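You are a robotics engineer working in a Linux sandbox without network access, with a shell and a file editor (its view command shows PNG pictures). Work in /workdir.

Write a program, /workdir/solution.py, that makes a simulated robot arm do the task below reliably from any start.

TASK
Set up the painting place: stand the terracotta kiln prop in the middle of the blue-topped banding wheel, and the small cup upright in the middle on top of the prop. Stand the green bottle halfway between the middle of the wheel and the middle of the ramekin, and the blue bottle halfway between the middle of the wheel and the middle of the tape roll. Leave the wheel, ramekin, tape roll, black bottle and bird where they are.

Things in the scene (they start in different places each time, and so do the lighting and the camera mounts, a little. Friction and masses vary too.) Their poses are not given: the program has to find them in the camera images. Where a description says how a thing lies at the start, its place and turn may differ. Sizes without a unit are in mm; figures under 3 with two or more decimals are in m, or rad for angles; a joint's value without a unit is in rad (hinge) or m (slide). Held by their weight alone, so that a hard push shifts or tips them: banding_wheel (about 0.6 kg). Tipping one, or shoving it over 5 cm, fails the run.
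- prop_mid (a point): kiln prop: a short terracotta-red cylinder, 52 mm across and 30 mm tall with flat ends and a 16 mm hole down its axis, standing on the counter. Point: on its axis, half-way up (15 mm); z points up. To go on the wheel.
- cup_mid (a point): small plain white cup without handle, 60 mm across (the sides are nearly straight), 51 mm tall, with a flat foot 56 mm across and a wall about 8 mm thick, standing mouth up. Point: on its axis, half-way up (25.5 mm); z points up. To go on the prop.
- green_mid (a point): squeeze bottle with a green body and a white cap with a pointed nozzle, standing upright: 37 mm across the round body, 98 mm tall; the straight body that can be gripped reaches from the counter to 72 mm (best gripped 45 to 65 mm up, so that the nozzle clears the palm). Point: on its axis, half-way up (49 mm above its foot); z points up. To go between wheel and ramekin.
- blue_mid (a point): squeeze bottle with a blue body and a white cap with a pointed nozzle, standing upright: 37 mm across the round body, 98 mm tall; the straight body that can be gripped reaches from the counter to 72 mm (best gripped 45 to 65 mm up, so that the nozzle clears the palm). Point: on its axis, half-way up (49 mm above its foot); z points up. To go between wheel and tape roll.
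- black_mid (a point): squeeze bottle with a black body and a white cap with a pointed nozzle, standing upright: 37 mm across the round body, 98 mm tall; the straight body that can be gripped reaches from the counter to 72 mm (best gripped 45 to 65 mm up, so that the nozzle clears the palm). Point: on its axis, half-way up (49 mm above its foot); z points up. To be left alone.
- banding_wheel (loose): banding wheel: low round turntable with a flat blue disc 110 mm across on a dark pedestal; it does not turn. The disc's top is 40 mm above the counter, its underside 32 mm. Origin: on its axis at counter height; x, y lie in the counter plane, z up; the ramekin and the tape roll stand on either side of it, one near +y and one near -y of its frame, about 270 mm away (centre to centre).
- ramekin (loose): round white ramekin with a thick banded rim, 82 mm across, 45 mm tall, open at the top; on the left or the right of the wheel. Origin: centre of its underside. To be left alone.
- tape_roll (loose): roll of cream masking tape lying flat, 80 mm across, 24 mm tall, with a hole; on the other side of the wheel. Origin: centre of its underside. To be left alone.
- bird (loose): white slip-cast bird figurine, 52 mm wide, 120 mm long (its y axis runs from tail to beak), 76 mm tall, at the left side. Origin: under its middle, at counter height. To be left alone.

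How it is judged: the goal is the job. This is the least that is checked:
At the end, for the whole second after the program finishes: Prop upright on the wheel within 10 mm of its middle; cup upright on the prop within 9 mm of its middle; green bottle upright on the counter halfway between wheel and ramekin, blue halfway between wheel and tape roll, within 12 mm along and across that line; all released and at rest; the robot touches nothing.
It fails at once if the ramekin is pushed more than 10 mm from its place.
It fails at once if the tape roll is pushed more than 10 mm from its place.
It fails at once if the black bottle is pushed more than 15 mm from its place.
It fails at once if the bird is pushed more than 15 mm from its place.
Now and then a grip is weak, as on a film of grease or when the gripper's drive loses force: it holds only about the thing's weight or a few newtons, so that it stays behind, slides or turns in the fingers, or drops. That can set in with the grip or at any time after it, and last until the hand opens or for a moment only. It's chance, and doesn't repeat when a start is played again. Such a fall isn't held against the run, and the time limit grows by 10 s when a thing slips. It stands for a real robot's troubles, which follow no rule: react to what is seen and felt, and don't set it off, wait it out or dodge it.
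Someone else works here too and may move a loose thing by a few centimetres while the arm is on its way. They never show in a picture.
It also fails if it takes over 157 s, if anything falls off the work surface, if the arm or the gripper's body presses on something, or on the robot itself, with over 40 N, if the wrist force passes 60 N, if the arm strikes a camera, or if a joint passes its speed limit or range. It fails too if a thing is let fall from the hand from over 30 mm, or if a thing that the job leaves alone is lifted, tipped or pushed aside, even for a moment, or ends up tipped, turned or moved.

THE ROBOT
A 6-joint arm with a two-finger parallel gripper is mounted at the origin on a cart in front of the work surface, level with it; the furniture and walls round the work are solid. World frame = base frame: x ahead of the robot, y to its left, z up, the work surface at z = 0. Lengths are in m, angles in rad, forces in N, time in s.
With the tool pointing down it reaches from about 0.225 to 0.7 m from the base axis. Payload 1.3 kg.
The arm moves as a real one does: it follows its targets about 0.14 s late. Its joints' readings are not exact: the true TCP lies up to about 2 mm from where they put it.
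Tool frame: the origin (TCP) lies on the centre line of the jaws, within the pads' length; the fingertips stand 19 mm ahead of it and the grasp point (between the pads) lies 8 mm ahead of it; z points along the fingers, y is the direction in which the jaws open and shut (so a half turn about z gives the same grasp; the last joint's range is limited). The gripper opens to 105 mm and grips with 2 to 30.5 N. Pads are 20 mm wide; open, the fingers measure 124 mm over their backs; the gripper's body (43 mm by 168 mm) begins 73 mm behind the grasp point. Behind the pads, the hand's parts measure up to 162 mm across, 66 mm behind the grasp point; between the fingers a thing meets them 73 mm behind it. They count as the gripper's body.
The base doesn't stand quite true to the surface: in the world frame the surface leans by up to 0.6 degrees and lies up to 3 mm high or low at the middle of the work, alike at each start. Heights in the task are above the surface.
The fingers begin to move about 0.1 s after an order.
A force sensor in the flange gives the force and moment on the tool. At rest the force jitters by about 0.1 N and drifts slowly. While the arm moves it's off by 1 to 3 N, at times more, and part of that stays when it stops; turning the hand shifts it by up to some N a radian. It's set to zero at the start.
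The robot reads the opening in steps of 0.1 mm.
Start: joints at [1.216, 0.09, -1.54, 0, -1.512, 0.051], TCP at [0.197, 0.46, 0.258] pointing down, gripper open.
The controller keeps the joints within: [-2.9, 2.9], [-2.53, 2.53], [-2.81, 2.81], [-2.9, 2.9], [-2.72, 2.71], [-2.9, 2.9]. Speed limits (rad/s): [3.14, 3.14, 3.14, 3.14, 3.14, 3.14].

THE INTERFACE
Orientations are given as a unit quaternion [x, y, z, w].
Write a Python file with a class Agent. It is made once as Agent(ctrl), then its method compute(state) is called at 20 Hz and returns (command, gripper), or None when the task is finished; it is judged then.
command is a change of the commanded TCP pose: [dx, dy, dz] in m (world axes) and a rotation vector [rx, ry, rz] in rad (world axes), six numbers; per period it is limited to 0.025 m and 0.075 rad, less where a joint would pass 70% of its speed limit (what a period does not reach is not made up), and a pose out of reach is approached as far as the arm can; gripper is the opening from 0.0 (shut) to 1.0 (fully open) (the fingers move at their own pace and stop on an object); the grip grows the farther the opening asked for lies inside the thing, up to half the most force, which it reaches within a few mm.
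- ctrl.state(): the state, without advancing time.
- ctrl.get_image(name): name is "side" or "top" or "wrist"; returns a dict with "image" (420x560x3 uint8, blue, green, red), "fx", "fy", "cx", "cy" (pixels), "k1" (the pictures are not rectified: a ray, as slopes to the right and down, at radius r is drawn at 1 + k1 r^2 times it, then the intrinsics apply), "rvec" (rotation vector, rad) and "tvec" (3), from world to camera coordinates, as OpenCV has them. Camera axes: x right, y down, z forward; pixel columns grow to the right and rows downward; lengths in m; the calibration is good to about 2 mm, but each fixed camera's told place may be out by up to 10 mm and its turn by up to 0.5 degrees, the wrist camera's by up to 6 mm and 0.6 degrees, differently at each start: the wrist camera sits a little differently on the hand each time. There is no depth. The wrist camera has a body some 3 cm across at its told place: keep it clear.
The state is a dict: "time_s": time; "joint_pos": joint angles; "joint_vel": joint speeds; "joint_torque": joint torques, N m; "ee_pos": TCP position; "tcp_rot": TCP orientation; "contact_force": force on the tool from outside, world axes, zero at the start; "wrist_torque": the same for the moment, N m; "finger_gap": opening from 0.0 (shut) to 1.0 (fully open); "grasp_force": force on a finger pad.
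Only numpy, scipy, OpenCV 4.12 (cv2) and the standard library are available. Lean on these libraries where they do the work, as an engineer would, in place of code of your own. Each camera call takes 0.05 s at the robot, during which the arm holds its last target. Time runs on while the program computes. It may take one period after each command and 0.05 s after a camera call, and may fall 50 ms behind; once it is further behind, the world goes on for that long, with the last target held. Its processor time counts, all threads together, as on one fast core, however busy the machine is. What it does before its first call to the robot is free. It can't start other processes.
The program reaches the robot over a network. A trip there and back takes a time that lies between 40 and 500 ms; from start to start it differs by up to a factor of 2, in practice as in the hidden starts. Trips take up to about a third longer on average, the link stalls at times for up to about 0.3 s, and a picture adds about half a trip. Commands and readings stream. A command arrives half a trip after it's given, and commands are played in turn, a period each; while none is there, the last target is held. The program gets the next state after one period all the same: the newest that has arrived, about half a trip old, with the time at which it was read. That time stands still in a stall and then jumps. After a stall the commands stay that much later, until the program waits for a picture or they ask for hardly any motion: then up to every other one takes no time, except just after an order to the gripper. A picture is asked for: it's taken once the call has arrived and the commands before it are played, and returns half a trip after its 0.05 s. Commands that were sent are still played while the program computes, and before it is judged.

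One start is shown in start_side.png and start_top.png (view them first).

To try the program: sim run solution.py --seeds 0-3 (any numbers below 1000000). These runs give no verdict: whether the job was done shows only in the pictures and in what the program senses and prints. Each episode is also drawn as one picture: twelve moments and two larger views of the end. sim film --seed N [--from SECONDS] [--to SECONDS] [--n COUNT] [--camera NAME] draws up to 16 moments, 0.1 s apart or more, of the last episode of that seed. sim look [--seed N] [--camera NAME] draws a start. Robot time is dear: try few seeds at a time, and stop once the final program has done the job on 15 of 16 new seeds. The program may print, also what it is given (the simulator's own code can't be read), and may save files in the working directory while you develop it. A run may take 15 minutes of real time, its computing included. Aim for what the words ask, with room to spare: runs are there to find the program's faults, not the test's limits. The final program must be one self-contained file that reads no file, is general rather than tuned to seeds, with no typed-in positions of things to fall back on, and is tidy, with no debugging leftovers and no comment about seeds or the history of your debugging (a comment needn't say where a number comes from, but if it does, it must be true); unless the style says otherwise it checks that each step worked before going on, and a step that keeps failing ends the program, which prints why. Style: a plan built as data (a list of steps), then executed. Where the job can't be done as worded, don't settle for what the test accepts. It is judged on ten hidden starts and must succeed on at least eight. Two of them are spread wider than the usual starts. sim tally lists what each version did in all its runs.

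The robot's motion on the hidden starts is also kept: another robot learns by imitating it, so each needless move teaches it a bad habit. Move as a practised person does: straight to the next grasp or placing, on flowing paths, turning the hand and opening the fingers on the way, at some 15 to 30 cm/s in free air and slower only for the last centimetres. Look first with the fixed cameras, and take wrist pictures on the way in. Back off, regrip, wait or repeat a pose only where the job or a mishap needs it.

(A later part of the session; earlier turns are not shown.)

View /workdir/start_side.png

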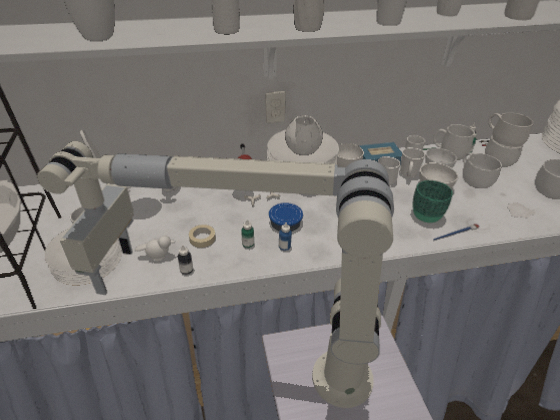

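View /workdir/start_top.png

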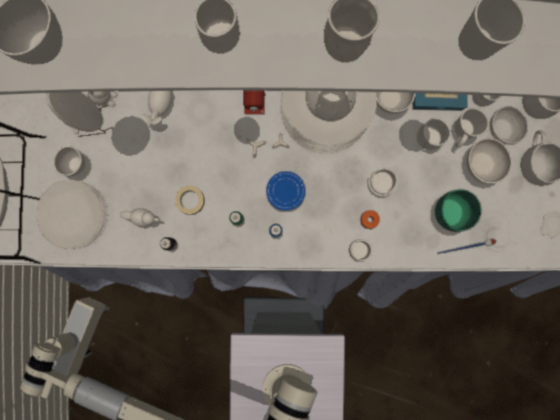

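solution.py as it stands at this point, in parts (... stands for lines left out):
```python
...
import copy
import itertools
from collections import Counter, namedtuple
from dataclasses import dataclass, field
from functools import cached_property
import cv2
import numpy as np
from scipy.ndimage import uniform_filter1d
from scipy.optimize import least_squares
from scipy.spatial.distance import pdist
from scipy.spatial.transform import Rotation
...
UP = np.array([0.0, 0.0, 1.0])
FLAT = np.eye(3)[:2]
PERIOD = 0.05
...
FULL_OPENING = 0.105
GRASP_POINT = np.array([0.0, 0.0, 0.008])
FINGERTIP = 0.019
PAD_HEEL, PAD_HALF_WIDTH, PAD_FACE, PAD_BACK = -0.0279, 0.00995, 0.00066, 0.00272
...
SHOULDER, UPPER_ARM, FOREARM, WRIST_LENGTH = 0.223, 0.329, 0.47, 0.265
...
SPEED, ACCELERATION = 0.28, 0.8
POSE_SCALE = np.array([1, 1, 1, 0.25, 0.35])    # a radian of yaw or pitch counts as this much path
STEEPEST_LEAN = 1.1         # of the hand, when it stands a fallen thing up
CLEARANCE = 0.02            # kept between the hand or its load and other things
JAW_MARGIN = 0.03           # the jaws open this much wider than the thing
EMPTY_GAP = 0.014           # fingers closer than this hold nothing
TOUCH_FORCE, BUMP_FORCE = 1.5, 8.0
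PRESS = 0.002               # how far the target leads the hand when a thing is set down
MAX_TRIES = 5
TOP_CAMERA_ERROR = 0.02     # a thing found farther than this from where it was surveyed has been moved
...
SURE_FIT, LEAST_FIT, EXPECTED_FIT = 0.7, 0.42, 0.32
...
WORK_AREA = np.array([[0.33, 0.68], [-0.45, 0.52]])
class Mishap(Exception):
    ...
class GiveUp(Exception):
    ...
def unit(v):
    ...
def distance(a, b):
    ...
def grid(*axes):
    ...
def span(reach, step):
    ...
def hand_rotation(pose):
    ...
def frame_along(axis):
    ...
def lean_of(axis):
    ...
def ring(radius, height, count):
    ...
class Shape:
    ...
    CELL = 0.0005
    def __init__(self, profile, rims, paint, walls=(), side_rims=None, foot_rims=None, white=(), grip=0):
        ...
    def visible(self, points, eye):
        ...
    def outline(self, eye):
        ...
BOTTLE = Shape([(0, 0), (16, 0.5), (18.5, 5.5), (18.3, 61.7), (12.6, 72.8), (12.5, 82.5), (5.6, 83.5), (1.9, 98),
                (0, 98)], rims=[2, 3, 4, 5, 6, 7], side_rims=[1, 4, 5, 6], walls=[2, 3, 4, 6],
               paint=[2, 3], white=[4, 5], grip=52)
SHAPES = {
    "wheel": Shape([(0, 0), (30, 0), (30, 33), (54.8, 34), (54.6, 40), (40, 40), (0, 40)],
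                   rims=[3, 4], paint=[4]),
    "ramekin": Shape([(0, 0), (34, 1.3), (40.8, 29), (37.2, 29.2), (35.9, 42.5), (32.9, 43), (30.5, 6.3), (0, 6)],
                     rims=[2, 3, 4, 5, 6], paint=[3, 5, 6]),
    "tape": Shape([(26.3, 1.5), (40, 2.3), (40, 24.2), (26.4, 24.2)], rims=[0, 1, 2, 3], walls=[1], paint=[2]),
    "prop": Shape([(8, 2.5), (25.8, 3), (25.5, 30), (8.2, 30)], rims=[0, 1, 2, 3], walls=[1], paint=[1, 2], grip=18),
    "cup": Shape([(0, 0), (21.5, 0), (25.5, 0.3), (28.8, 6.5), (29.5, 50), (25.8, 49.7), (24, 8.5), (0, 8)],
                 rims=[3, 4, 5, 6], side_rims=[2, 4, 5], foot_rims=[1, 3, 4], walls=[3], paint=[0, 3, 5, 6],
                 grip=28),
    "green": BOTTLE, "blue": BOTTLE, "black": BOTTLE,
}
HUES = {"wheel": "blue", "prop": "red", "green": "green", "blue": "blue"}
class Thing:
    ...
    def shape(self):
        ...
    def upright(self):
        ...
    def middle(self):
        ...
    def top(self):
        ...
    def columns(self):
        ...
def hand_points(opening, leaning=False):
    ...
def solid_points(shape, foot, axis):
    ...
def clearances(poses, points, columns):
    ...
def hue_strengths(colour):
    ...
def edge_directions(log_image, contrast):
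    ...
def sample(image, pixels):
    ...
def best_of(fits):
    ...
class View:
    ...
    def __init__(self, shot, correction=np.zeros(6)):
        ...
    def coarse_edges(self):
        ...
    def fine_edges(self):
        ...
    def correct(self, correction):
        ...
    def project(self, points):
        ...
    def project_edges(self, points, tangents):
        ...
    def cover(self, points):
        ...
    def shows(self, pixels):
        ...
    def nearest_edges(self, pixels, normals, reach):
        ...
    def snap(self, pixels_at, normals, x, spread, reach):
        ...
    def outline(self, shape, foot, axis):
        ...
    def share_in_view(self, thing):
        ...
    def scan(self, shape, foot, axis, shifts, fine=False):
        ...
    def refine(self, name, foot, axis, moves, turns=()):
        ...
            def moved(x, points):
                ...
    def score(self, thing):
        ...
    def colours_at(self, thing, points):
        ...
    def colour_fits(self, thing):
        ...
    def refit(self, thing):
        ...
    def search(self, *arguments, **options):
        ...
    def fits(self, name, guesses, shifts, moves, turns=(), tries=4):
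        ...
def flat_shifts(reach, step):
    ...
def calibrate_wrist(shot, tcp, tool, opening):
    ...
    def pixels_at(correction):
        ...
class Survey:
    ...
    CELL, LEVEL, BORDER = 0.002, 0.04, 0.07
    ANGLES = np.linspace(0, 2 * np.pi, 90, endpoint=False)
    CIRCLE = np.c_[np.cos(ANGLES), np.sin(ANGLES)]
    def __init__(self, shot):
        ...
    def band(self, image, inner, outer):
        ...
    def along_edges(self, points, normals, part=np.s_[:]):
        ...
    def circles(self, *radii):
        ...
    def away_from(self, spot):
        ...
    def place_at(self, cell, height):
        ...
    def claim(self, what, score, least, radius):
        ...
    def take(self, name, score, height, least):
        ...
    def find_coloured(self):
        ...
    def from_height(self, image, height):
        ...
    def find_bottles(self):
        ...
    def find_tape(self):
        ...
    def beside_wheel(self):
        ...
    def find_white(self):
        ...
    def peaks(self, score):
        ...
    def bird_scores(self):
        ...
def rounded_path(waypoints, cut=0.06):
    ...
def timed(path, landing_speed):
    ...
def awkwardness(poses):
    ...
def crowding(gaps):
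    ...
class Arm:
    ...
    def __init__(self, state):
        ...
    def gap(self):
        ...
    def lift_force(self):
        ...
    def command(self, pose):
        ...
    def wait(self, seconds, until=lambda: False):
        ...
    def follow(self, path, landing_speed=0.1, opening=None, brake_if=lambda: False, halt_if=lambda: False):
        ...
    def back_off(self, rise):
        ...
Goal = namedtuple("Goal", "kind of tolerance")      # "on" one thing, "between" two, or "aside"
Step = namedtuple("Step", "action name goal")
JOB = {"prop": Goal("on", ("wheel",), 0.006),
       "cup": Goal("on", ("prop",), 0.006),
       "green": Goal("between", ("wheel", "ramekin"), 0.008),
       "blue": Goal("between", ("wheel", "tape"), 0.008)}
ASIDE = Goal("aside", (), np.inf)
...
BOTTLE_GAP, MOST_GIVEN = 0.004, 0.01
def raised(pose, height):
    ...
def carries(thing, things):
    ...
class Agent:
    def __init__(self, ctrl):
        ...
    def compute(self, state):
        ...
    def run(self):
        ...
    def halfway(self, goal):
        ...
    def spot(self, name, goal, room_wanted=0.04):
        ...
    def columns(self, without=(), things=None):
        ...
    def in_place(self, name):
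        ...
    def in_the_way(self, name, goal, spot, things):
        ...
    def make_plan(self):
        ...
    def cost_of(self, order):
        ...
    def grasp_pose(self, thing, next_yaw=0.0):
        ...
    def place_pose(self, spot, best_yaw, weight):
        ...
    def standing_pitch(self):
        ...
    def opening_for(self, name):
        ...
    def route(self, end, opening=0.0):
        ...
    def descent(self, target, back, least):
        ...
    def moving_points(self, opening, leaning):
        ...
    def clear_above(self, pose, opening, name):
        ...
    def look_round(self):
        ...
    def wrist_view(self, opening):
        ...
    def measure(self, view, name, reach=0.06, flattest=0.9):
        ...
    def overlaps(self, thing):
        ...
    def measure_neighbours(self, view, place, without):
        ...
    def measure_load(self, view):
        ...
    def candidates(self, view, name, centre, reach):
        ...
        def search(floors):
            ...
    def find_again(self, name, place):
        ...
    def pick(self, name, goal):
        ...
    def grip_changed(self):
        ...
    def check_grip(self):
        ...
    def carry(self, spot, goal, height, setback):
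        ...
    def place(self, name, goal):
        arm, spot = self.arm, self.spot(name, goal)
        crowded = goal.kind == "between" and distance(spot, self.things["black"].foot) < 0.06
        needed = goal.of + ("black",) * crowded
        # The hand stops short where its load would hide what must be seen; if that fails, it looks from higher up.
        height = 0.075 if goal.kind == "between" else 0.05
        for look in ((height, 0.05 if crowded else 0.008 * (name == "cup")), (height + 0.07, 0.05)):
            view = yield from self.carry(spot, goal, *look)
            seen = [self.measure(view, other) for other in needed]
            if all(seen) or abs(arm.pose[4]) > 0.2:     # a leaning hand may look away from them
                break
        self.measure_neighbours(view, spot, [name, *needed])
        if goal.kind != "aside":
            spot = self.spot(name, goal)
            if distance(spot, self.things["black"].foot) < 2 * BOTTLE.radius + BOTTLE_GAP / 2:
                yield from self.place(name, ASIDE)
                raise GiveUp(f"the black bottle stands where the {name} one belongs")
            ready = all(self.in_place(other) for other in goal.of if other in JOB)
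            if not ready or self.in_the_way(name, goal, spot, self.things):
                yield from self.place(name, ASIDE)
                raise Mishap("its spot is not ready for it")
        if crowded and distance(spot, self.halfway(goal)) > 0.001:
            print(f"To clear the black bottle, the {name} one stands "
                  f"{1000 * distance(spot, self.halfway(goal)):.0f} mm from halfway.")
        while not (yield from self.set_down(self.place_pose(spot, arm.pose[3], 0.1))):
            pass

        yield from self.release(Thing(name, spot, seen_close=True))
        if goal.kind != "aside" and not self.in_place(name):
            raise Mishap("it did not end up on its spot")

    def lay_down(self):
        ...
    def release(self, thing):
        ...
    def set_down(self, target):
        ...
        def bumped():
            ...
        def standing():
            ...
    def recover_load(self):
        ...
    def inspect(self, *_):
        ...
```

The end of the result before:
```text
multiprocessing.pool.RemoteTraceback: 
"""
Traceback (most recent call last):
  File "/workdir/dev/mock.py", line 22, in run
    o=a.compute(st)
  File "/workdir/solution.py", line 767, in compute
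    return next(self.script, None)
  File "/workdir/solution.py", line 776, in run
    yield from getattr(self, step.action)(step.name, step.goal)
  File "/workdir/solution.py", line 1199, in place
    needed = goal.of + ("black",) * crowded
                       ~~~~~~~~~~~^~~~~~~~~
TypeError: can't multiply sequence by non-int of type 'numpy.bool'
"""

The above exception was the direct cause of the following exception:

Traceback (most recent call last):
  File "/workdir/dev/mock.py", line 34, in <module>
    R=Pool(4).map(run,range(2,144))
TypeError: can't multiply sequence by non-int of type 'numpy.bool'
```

```bash
cd /workdir; sed -i 's/needed = goal.of + ("black",) \* crowded/needed = (*goal.of, "black") if crowded else goal.of/' solution.py; OMP_NUM_THREADS=1 python3 dev/mock.py
```

```text
2 black-spot 0.196 0.0055 ('green', False, array([0.612, 0.056, 0.064, 0.298, 0.   ])) pgbc T 24.6 yaw 1.7 L 3.64 The painting place is set up.
3 black-spot 0.180 0.0055 ('blue', False, array([ 0.596,  0.016,  0.064,  0.036, -0.   ])) gpbc T 25.4 yaw 2.2 L 3.81 The painting place is set up.
4 black-spot 0.134 0.0055 ('green', False, array([0.526, 0.006, 0.064, 0.211, 0.   ])) bpgc T 22.4 yaw 2.4 L 2.93 The painting place is set up.
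5 black-spot 0.146 0.0055 ('cup', False, array([0.516, 0.016, 0.064, 0.385, 0.   ])) pcgb T 23.9 yaw 1.8 L 3.43 The painting place is set up.
6 black-spot 0.136 0.0055 ('cup', False, array([ 0.594,  0.094,  0.064, -0.051,  0.   ])) bpcg T 26.5 yaw 2.6 L 4.02 The painting place is set up.
7 black-spot 0.346 0.0055 ('cup', False, array([ 0.564,  0.186,  0.064,  0.385, -0.   ])) pcgb T 23.6 yaw 2.3 L 3.29 The painting place is set up.
8 black-spot 0.284 0.0055 ('green', False, array([ 0.572, -0.004,  0.064, -0.4  , -0.   ])) bpgc T 24.2 yaw 3.1 L 3.41 The painting place is set up.
9 black-spot 0.295 0.0055 ('green', False, array([ 0.608, -0.002,  0.064, -0.051,  0.   ])) bpgc T 22.5 yaw 1.7 L 3.02 The painting place is set up.
10 black-spot 0.286 0.0055 ('green', False, array([ 0.602,  0.018,  0.064, -0.051,  0.   ])) bpgc T 22.6 yaw 1.6 L 3.04 The painting place is set up.
11 black-spot 0.170 0.0055 ('cup', False, array([ 0.552,  0.084,  0.064, -0.051,  0.   ])) bpcg T 24.9 yaw 2.0 L 3.62 The painting place is set up.
12 black-spot 0.110 0.0055 ('blue', False, array([ 0.582,  0.06 ,  0.064,  0.298, -0.   ])) pbgc T 23.4 yaw 2.0 L 3.27 The painting place is set up.
13 black-spot 0.168 0.0055 ('green', False, array([0.584, 0.148, 0.064, 0.56 , 0.   ])) pgbc T 24.1 yaw 1.6 L 3.41 The painting place is set up.
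14 black-spot 0.148 0.0055 ('green', False, array([ 0.566,  0.022,  0.064,  0.036, -0.   ])) bpgc T 23.1 yaw 2.5 L 3.12 The painting place is set up.
15 black-spot 0.235 0.0055 ('blue', False, array([ 0.6  ,  0.02 ,  0.064,  0.036, -0.   ])) gpbc T 21.9 yaw 1.6 L 2.83 The painting place is set up.
16 black-spot 0.161 0.0055 ('cup', False, array([ 0.58 ,  0.098,  0.064,  0.298, -0.   ])) gbpc T 23.9 yaw 2.2 L 3.37 The painting place is set up.
17 black-spot 0.155 0.0055 ('cup', False, array([ 0.592,  0.1  ,  0.064,  0.385, -0.   ])) pcbg T 24.4 yaw 2.6 L 3.51 The painting place is set up.
18 black-spot 0.146 0.0055 ('green', False, array([ 0.57 ,  0.012,  0.064,  0.298, -0.   ])) pgbc T 24.2 yaw 1.7 L 3.53 The painting place is set up.
19 black-spot 0.159 0.0055 ('blue', False, array([ 0.582, -0.018,  0.064, -0.226, -0.   ])) gpbc T 24.6 yaw 2.6 L 3.59 The painting place is set up.
20 black-spot 0.121 0.0055 ('blue', False, array([ 0.568,  0.028,  0.064,  0.298, -0.   ])) pbcg T 23.1 yaw 1.6 L 3.24 The painting place is set up.
21 black-spot 0.183 0.0055 ('cup', False, array([0.568, 0.036, 0.064, 0.036, 0.   ])) gbpc T 24.3 yaw 1.8 L 3.49 The painting place is set up.
22 black-spot 0.145 0.0055 ('cup', False, array([ 0.53 ,  0.012,  0.064,  0.298, -0.   ])) pcbg T 24.0 yaw 3.2 L 3.34 The painting place is set up.
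23 black-spot 0.173 0.0055 ('cup', False, array([ 0.576, -0.016,  0.064, -0.051,  0.   ])) bgpc T 23.1 yaw 2.6 L 3.10 The painting place is set up.
24 black-spot 0.255 0.0055 ('blue', False, array([ 0.526, -0.052,  0.064,  0.472,  0.   ])) pbgc T 23.4 yaw 1.5 L 3.25 The painting place is set up.
25 black-spot 0.309 0.0055 ('green', False, array([ 0.602, -0.01 ,  0.064, -0.139, -0.   ])) bpgc T 22.9 yaw 2.7 L 3.03 The painting place is set up.
26 black-spot 0.257 0.0055 ('green', False, array([ 0.596,  0.004,  0.064,  0.298, -0.   ])) pgbc T 21.9 yaw 1.8 L 2.86 The painting place is set up.
27 black-spot 0.165 0.0055 ('blue', False, array([0.614, 0.012, 0.064, 0.211, 0.   ])) pbgc T 25.1 yaw 2.5 L 3.69 The painting place is set up.
28 black-spot 0.291 0.0055 ('green', False, array([ 0.594,  0.032,  0.064,  0.298, -0.   ])) pgbc T 23.8 yaw 1.8 L 3.40 The painting place is set up.
29 black-spot 0.201 0.0055 ('cup', False, array([ 0.536,  0.052,  0.064, -0.051, -0.   ])) bgpc T 23.1 yaw 2.3 L 3.14 The painting place is set up.
30 black-spot 0.165 0.0055 ('blue', False, array([ 0.562,  0.108,  0.064, -0.051, -0.   ])) gpbc T 24.3 yaw 2.1 L 3.44 The painting place is set up.
31 black-spot 0.262 0.0055 ('green', False, array([0.578, 0.02 , 0.064, 0.211, 0.   ])) pgbc T 23.9 yaw 1.8 L 3.46 The painting place is set up.
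32 black-spot 0.047 0.0055 ('cup', False, array([ 0.496,  0.022,  0.064, -0.051,  0.   ])) gbpc T 23.6 yaw 2.7 L 3.09 The painting place is set up.
33 black-spot 0.135 0.0055 ('green', False, array([0.536, 0.054, 0.064, 0.385, 0.   ])) pgcb T 23.6 yaw 1.9 L 3.32 The painting place is set up.
34 black-spot 0.166 0.0055 ('blue', False, array([ 0.564,  0.002,  0.064, -0.051,  0.   ])) pbgc T 25.0 yaw 2.8 L 3.62 The painting place is set up.
35 black-spot 0.131 0.0055 ('cup', False, array([ 0.482,  0.022,  0.064, -0.313,  0.   ])) gbpc T 26.0 yaw 2.7 L 3.97 The painting place is set up.
36 black-spot 0.195 0.0055 ('blue', False, array([ 0.562, -0.06 ,  0.064,  0.385,  0.   ])) pbcg T 23.1 yaw 1.6 L 3.19 The painting place is set up.
37 black-spot 0.241 0.0055 ('blue', False, array([ 0.572,  0.022,  0.064, -0.051,  0.   ])) gpbc T 23.4 yaw 1.7 L 3.30 The painting place is set up.
38 black-spot 0.260 0.0055 ('green', False, array([ 0.51 ,  0.05 ,  0.064,  0.123, -0.   ])) bpgc T 23.9 yaw 1.7 L 3.40 The painting place is set up.
39 black-spot 0.128 0.0055 ('blue', False, array([ 0.59 ,  0.008,  0.064,  0.298, -0.   ])) pbcg T 23.2 yaw 1.6 L 3.25 The painting place is set up.
40 black-spot 0.188 0.0055 ('cup', False, array([ 0.522, -0.004,  0.064,  0.036,  0.   ])) gpcb T 24.2 yaw 3.2 L 3.29 The painting place is set up.
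41 black-spot 0.170 0.0055 ('green', False, array([ 0.524,  0.016,  0.064, -0.139, -0.   ])) bpgc T 25.1 yaw 2.3 L 3.74 The painting place is set up.
42 black-spot 0.154 0.0055 ('green', False, array([0.58 , 0.028, 0.064, 0.56 , 0.   ])) pgbc T 24.6 yaw 1.6 L 3.57 The painting place is set up.
43 black-spot 0.291 0.0055 ('cup', False, array([0.588, 0.07 , 0.064, 0.123, 0.   ])) bpcg T 21.5 yaw 2.1 L 2.65 The painting place is set up.
44 black-spot 0.284 0.0055 ('cup', False, array([ 0.582, -0.002,  0.064,  0.036,  0.   ])) gpcb T 24.8 yaw 2.1 L 3.62 The painting place is set up.
45 black-spot 0.288 0.0055 ('blue', False, array([ 0.58 ,  0.04 ,  0.064, -0.051,  0.   ])) pbgc T 22.1 yaw 2.1 L 2.85 The painting place is set up.
46 black-spot 0.132 0.0055 ('cup', False, array([ 0.582, -0.06 ,  0.064, -0.4  , -0.   ])) gbpc T 25.3 yaw 4.3 L 3.57 The painting place is set up.
47 black-spot 0.166 0.0055 ('green', False, array([0.558, 0.138, 0.064, 0.298, 0.   ])) pgbc T 25.2 yaw 2.1 L 3.80 The painting place is set up.
48 black-spot 0.121 0.0055 ('cup', False, array([0.526, 0.114, 0.064, 0.385, 0.   ])) pcbg T 25.8 yaw 3.7 L 3.84 The painting place is set up.
49 black-spot 0.224 0.0055 ('green', False, array([ 0.572,  0.086,  0.064,  0.385, -0.   ])) pgbc T 22.8 yaw 1.4 L 3.15 The painting place is set up.
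50 black-spot 0.194 0.0055 ('cup', False, array([ 0.578,  0.06 ,  0.064,  0.036, -0.   ])) bgpc T 22.4 yaw 1.8 L 2.96 The painting place is set up.
51 black-spot 0.262 0.0055 ('cup', False, array([ 0.592,  0.042,  0.064, -0.139, -0.   ])) gpcb T 23.1 yaw 2.6 L 3.07 The painting place is set up.
52 black-spot 0.102 0.0055 ('cup', False, array([ 0.548,  0.084,  0.064,  0.385, -0.   ])) pcgb T 24.2 yaw 1.9 L 3.48 The painting place is set up.
53 black-spot 0.123 0.0055 ('blue', False, array([ 0.59 ,  0.04 ,  0.064,  0.385, -0.   ])) pbcg T 24.4 yaw 2.0 L 3.55 The painting place is set up.
54 black-spot 0.143 0.0055 ('green', False, array([ 0.49 ,  0.136,  0.064,  0.385, -0.   ])) pgbc T 25.1 yaw 2.7 L 3.75 The painting place is set up.
55 black-spot 0.108 0.0055 ('green', False, array([ 0.598, -0.01 ,  0.064,  0.036, -0.   ])) bpgc T 24.1 yaw 2.1 L 3.48 The painting place is set up.
56 black-spot 0.147 0.0055 ('blue', False, array([ 0.538, -0.044,  0.064,  0.647,  0.   ])) pbcg T 25.6 yaw 1.9 L 3.85 The painting place is set up.
57 black-spot 0.164 0.0055 ('cup', False, array([ 0.572,  0.1  ,  0.064,  0.036, -0.   ])) gbpc T 23.4 yaw 1.6 L 3.17 The painting place is set up.
58 black-spot 0.166 0.0055 ('cup', False, array([ 0.578,  0.108,  0.064,  0.123, -0.   ])) gpcb T 24.2 yaw 2.5 L 3.37 The painting place is set up.
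59 black-spot 0.113 0.0055 ('blue', False, array([ 0.568,  0.066,  0.064,  0.385, -0.   ])) pbcg T 22.4 yaw 2.5 L 2.96 The painting place is set up.
60 black-spot 0.183 0.0055 ('green', False, array([ 0.536, -0.004,  0.064,  0.298, -0.   ])) pgbc T 24.4 yaw 3.0 L 3.47 The painting place is set up.
61 black-spot 0.173 0.0055 ('cup', False, array([ 0.608, -0.008,  0.064, -0.051,  0.   ])) gbpc T 22.5 yaw 1.6 L 3.04 The painting place is set up.
62 black-spot 0.173 0.0055 ('green', False, array([ 0.54 ,  0.022,  0.064, -0.051,  0.   ])) bpgc T 22.7 yaw 1.7 L 3.06 The painting place is set up.
63 black-spot 0.172 0.0055 ('cup', False, array([0.492, 0.11 , 0.064, 0.56 , 0.   ])) pcbg T 24.9 yaw 4.1 L 3.55 The painting place is set up.
64 black-spot 0.135 0.0055 ('cup', False, array([ 0.498, -0.042,  0.064, -0.139, -0.   ])) bpcg T 25.1 yaw 2.9 L 3.70 The painting place is set up.
65 black-spot 0.186 0.0055 ('blue', False, array([ 0.578,  0.086,  0.064, -0.226,  0.   ])) gpbc T 24.6 yaw 4.4 L 3.40 The painting place is set up.
66 black-spot 0.188 0.0055 ('green', False, array([ 0.576, -0.072,  0.064,  0.211, -0.   ])) pgcb T 24.7 yaw 2.3 L 3.62 The painting place is set up.
67 black-spot 0.226 0.0055 ('cup', False, array([ 0.576, -0.06 ,  0.064, -0.051,  0.   ])) bgpc T 22.9 yaw 1.8 L 3.09 The painting place is set up.
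68 black-spot 0.172 0.0055 ('cup', False, array([ 0.552,  0.05 ,  0.064, -0.051,  0.   ])) gpcb T 23.8 yaw 1.7 L 3.38 The painting place is set up.
69 black-spot 0.296 0.0055 ('blue', False, array([ 0.548, -0.052,  0.064, -0.051,  0.   ])) gpbc T 22.4 yaw 1.8 L 2.98 The painting place is set up.
70 black-spot 0.329 0.0055 ('blue', False, array([0.578, 0.094, 0.064, 0.123, 0.   ])) pbgc T 22.5 yaw 1.4 L 3.06 The painting place is set up.
71 black-spot 0.168 0.0055 ('green', False, array([ 0.602,  0.112,  0.064,  0.385, -0.   ])) pgbc T 24.0 yaw 1.9 L 3.49 The painting place is set up.
72 black-spot 0.241 0.0055 ('green', False, array([ 0.6  ,  0.018,  0.064, -0.051,  0.   ])) bpgc T 21.9 yaw 1.6 L 2.79 The painting place is set up.
73 black-spot 0.085 0.0055 ('green', False, array([ 0.534, -0.044,  0.064,  0.211, -0.   ])) pgbc T 23.7 yaw 2.6 L 3.33 The painting place is set up.
74 black-spot 0.133 0.0055 ('cup', False, array([ 0.558, -0.006,  0.064,  0.036,  0.   ])) gpcb T 23.6 yaw 1.8 L 3.30 The painting place is set up.
75 black-spot 0.274 0.0055 ('blue', False, array([ 0.582,  0.062,  0.064,  0.036, -0.   ])) gpbc T 23.4 yaw 2.7 L 3.11 The painting place is set up.
76 black-spot 0.232 0.0055 ('cup', False, array([0.606, 0.046, 0.064, 0.036, 0.   ])) gbpc T 23.6 yaw 1.5 L 3.35 The painting place is set up.
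77 black-spot 0.194 0.0055 ('cup', False, array([ 0.604,  0.018,  0.064,  0.123, -0.   ])) bgpc T 23.6 yaw 2.4 L 3.31 The painting place is set up.
78 black-spot 0.182 0.0055 ('green', False, array([ 0.556,  0.026,  0.064,  0.123, -0.   ])) bpgc T 22.1 yaw 1.7 L 2.93 The painting place is set up.
79 black-spot 0.209 0.0055 ('cup', False, array([ 0.572, -0.006,  0.064,  0.036,  0.   ])) bpcg T 21.9 yaw 1.7 L 2.85 The painting place is set up.
80 black-spot 0.115 0.0055 ('blue', False, array([ 0.456, -0.008,  0.064, -0.051,  0.   ])) gpbc T 23.2 yaw 2.3 L 3.14 The painting place is set up.
81 black-spot 0.334 0.0055 ('cup', False, array([ 0.596, -0.064,  0.064, -0.051,  0.   ])) bgpc T 21.9 yaw 1.6 L 2.84 The painting place is set up.
82 black-spot 0.221 0.0055 ('cup', False, array([ 0.534, -0.058,  0.064, -0.051,  0.   ])) bgpc T 24.7 yaw 3.0 L 3.58 The painting place is set up.
83 black-spot 0.164 0.0055 ('blue', False, array([ 0.592, -0.062,  0.064, -0.051,  0.   ])) gpbc T 22.8 yaw 1.9 L 3.03 The painting place is set up.
84 black-spot 0.228 0.0055 ('cup', False, array([ 0.556, -0.056,  0.064,  0.036, -0.   ])) bgpc T 22.4 yaw 2.3 L 2.93 The painting place is set up.
85 black-spot 0.172 0.0055 ('blue', False, array([ 0.592, -0.038,  0.064,  0.211,  0.   ])) pbcg T 24.2 yaw 2.8 L 3.46 The painting place is set up.
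86 black-spot 0.178 0.0055 ('blue', False, array([ 0.54 , -0.002,  0.064,  0.298, -0.   ])) pbgc T 23.4 yaw 1.6 L 3.31 The painting place is set up.
87 black-spot 0.133 0.0055 ('blue', False, array([ 0.532, -0.008,  0.064, -0.139, -0.   ])) pbgc T 23.6 yaw 2.6 L 3.20 The painting place is set up.
88 black-spot 0.064 0.0055 ('cup', False, array([ 0.452,  0.048,  0.064, -0.051,  0.   ])) bgpc T 23.4 yaw 3.3 L 3.07 The painting place is set up.
89 black-spot 0.230 0.0055 ('cup', False, array([0.57 , 0.112, 0.064, 0.211, 0.   ])) bpcg T 25.4 yaw 2.4 L 3.75 The painting place is set up.
90 black-spot 0.196 0.0055 ('blue', False, array([0.596, 0.014, 0.064, 0.036, 0.   ])) gpbc T 23.6 yaw 2.6 L 3.26 The painting place is set up.
91 black-spot 0.250 0.0055 ('green', False, array([ 0.472,  0.09 ,  0.064, -0.051,  0.   ])) bpgc T 22.6 yaw 2.3 L 2.93 The painting place is set up.
92 black-spot 0.142 0.0055 ('cup', False, array([ 0.578,  0.074,  0.064, -0.051,  0.   ])) gpcb T 25.2 yaw 2.0 L 3.78 The painting place is set up.
93 black-spot 0.148 0.0055 ('green', False, array([ 0.564, -0.078,  0.064,  0.036,  0.   ])) bpgc T 24.6 yaw 2.7 L 3.51 The painting place is set up.
94 black-spot 0.274 0.0055 ('blue', False, array([ 0.53 , -0.042,  0.064,  0.298,  0.   ])) pbgc T 23.6 yaw 1.6 L 3.32 The painting place is set up.
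95 black-spot 0.176 0.0055 ('cup', False, array([ 0.552,  0.104,  0.064,  0.385, -0.   ])) pcbg T 24.8 yaw 3.4 L 3.58 The painting place is set up.
96 black-spot 0.271 0.0055 ('green', False, array([0.594, 0.098, 0.064, 0.385, 0.   ])) pgbc T 22.4 yaw 1.4 L 3.05 The painting place is set up.
97 black-spot 0.123 0.0055 ('green', False, array([0.498, 0.122, 0.064, 0.647, 0.   ])) pgcb T 23.6 yaw 2.1 L 3.26 The painting place is set up.
98 black-spot 0.077 0.0055 ('green', False, array([ 0.48 , -0.054,  0.064,  0.211,  0.   ])) pgcb T 23.8 yaw 2.1 L 3.40 The painting place is set up.
99 black-spot 0.177 0.0055 ('cup', False, array([ 0.58 ,  0.016,  0.064, -0.051,  0.   ])) gbpc T 22.8 yaw 1.7 L 3.12 The painting place is set up.
100 black-spot 0.252 0.0055 ('cup', False, array([0.59 , 0.082, 0.064, 0.211, 0.   ])) gbpc T 22.1 yaw 2.4 L 2.84 The painting place is set up.
101 black-spot 0.186 0.0055 ('green', False, array([0.55 , 0.054, 0.064, 0.123, 0.   ])) bpgc T 21.9 yaw 1.6 L 2.83 The painting place is set up.
102 black-spot 0.040 0.0053 ('green', True, array([ 0.468, -0.158,  0.065, -0.468,  0.   ])) gpcb T 23.4 yaw 3.9 L 2.96 The painting place is set up.
103 black-spot 0.271 0.0055 ('blue', False, array([ 0.57 ,  0.038,  0.064,  0.385, -0.   ])) pbgc T 21.8 yaw 1.6 L 2.84 The painting place is set up.
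104 black-spot 0.170 0.0055 ('blue', False, array([0.612, 0.004, 0.064, 0.734, 0.   ])) pbgc T 23.5 yaw 3.6 L 3.15 The painting place is set up.
105 black-spot 0.154 0.0055 ('green', False, array([ 0.516,  0.158,  0.064,  0.298, -0.   ])) pgbc T 26.1 yaw 2.2 L 4.03 The painting place is set up.
106 black-spot 0.156 0.0055 ('cup', False, array([ 0.572,  0.076,  0.064,  0.036, -0.   ])) bpcg T 23.8 yaw 2.0 L 3.36 The painting place is set up.
107 black-spot 0.110 0.0055 ('blue', False, array([ 0.524, -0.03 ,  0.064, -0.4  , -0.   ])) gpbc T 26.1 yaw 3.2 L 3.94 The painting place is set up.
108 black-spot 0.169 0.0055 ('blue', False, array([ 0.612, -0.002,  0.064, -0.313,  0.   ])) gpbc T 26.2 yaw 5.1 L 3.82 The painting place is set up.
109 black-spot 0.180 0.0055 ('green', False, array([ 0.572, -0.058,  0.064, -0.051, -0.   ])) bpgc T 23.7 yaw 1.8 L 3.36 The painting place is set up.
110 black-spot 0.233 0.0055 ('green', False, array([ 0.57 , -0.028,  0.064, -0.139, -0.   ])) bpgc T 24.4 yaw 2.2 L 3.54 The painting place is set up.
111 black-spot 0.178 0.0055 ('green', False, array([0.568, 0.03 , 0.064, 0.123, 0.   ])) bpgc T 22.8 yaw 1.9 L 3.05 The painting place is set up.
112 black-spot 0.261 0.0055 ('cup', False, array([ 0.576,  0.05 ,  0.064, -0.051,  0.   ])) bpcg T 24.2 yaw 2.0 L 3.48 The painting place is set up.
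113 black-spot 0.299 0.0055 ('green', False, array([0.584, 0.098, 0.064, 0.385, 0.   ])) pgcb T 21.5 yaw 1.4 L 2.80 The painting place is set up.
114 black-spot 0.101 0.0055 ('blue', False, array([ 0.528, -0.064,  0.064,  0.211, -0.   ])) pbgc T 24.9 yaw 2.1 L 3.69 The painting place is set up.
115 black-spot 0.115 0.0055 ('cup', False, array([ 0.464, -0.054,  0.064, -0.051,  0.   ])) bpcg T 23.1 yaw 2.0 L 3.14 The painting place is set up.
116 black-spot 0.144 0.0055 ('cup', False, array([0.542, 0.112, 0.064, 0.385, 0.   ])) pcgb T 25.1 yaw 2.6 L 3.71 The painting place is set up.
117 black-spot 0.173 0.0055 ('cup', False, array([ 0.542,  0.086,  0.064,  0.385, -0.   ])) pcgb T 24.1 yaw 4.5 L 3.21 The painting place is set up.
118 black-spot 0.187 -0.0117 ('prop', True, array([0.497, 0.373, 0.026, 0.629, 0.   ])) pgcb T 25.0 yaw 3.4 L 3.55 The painting place is set up.
119 black-spot 0.196 0.0055 ('blue', False, array([0.558, 0.136, 0.064, 0.298, 0.   ])) pbgc T 24.0 yaw 2.2 L 3.45 The painting place is set up.
120 black-spot 0.083 0.0055 ('blue', False, array([0.554, 0.064, 0.064, 0.472, 0.   ])) pbgc T 25.1 yaw 1.7 L 3.73 The painting place is set up.
121 black-spot 0.301 0.0055 ('green', False, array([0.574, 0.118, 0.064, 0.123, 0.   ])) bpgc T 21.8 yaw 3.4 L 2.59 The painting place is set up.
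122 black-spot 0.104 0.0055 ('cup', False, array([ 0.574, -0.004,  0.064, -0.139,  0.   ])) bgpc T 23.4 yaw 2.8 L 3.20 The painting place is set up.
123 black-spot 0.201 0.0055 ('blue', False, array([0.56 , 0.044, 0.064, 0.385, 0.   ])) pbgc T 23.6 yaw 1.7 L 3.37 The painting place is set up.
124 black-spot 0.073 0.0003 ('prop', True, array([0.464, 0.337, 0.026, 0.629, 0.   ])) pcgb T 24.1 yaw 2.7 L 3.39 The painting place is set up.
125 black-spot 0.159 0.0055 ('cup', False, array([ 0.536,  0.014,  0.064, -0.051,  0.   ])) bpcg T 24.1 yaw 3.5 L 3.33 The painting place is set up.
126 black-spot 0.194 0.0055 ('blue', False, array([ 0.606,  0.08 ,  0.064,  0.385, -0.   ])) pbcg T 24.2 yaw 1.7 L 3.54 The painting place is set up.
127 black-spot 0.232 0.0055 ('green', False, array([ 0.588, -0.028,  0.064,  0.56 ,  0.   ])) pgbc T 22.4 yaw 1.7 L 3.04 The painting place is set up.
128 black-spot 0.257 0.0055 ('cup', False, array([0.548, 0.07 , 0.064, 0.123, 0.   ])) bgpc T 24.1 yaw 2.9 L 3.37 The painting place is set up.
129 black-spot 0.215 0.0055 ('cup', False, array([ 0.56 , -0.078,  0.064,  0.036,  0.   ])) bpcg T 23.3 yaw 2.2 L 3.21 The painting place is set up.
130 black-spot 0.032 0.0041 ('green', True, array([ 0.477,  0.183,  0.067,  0.732, -0.   ])) pcbg T 23.8 yaw 4.7 L 3.13 To clear the black bottle, the green one stands 9 mm from ha
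131 black-spot 0.169 0.0055 ('cup', False, array([ 0.584,  0.076,  0.064,  0.385, -0.   ])) pcbg T 23.1 yaw 1.5 L 3.18 The painting place is set up.
132 black-spot 0.121 0.0055 ('blue', False, array([ 0.608,  0.014,  0.064,  0.036, -0.   ])) gpbc T 21.8 yaw 1.6 L 2.84 The painting place is set up.
133 black-spot 0.159 0.0055 ('blue', False, array([ 0.54 ,  0.056,  0.064,  0.385, -0.   ])) pbgc T 24.1 yaw 3.1 L 3.36 The painting place is set up.
134 black-spot 0.170 0.0055 ('cup', False, array([ 0.55 ,  0.008,  0.064, -0.051,  0.   ])) gbpc T 23.2 yaw 1.8 L 3.26 The painting place is set up.
135 black-spot 0.144 -0.0011 ('cup', True, array([0.422, 0.321, 0.036, 1.065, 0.   ])) pbgc T 24.8 yaw 4.2 L 3.48 The painting place is set up.
136 black-spot 0.187 0.0055 ('cup', False, array([ 0.59 , -0.042,  0.064,  0.036, -0.   ])) bpcg T 21.9 yaw 1.5 L 2.82 The painting place is set up.
137 black-spot 0.173 0.0055 ('green', False, array([ 0.598,  0.014,  0.064, -0.051,  0.   ])) bpgc T 24.4 yaw 2.4 L 3.50 The painting place is set up.
138 black-spot 0.117 0.0055 ('green', False, array([0.588, 0.02 , 0.064, 0.734, 0.   ])) pgbc T 23.8 yaw 2.7 L 3.28 The painting place is set up.
139 black-spot 0.134 0.0055 ('green', False, array([0.532, 0.058, 0.064, 0.036, 0.   ])) bpgc T 23.6 yaw 1.9 L 3.27 The painting place is set up.
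140 black-spot 0.244 0.0055 ('cup', False, array([0.59 , 0.028, 0.064, 0.036, 0.   ])) bgpc T 22.7 yaw 1.7 L 3.08 The painting place is set up.
141 black-spot 0.257 0.0055 ('blue', False, array([0.534, 0.08 , 0.064, 0.298, 0.   ])) pbcg T 22.6 yaw 1.9 L 3.07 The painting place is set up.
142 black-spot 0.177 0.0055 ('green', False, array([ 0.56 , -0.034,  0.064, -0.313,  0.   ])) bpgc T 23.1 yaw 3.1 L 3.08 The painting place is set up.
143 black-spot 0.381 0.0055 ('cup', False, array([ 0.584,  0.16 ,  0.064,  0.123, -0.   ])) gbpc T 22.3 yaw 1.6 L 2.98 The painting place is set up.
T [21.5  23.65 26.5 ] yaw [1.388 2.107 5.147] [0.634 0.467 0.257 1.763 0.    0.28  1.077]
```

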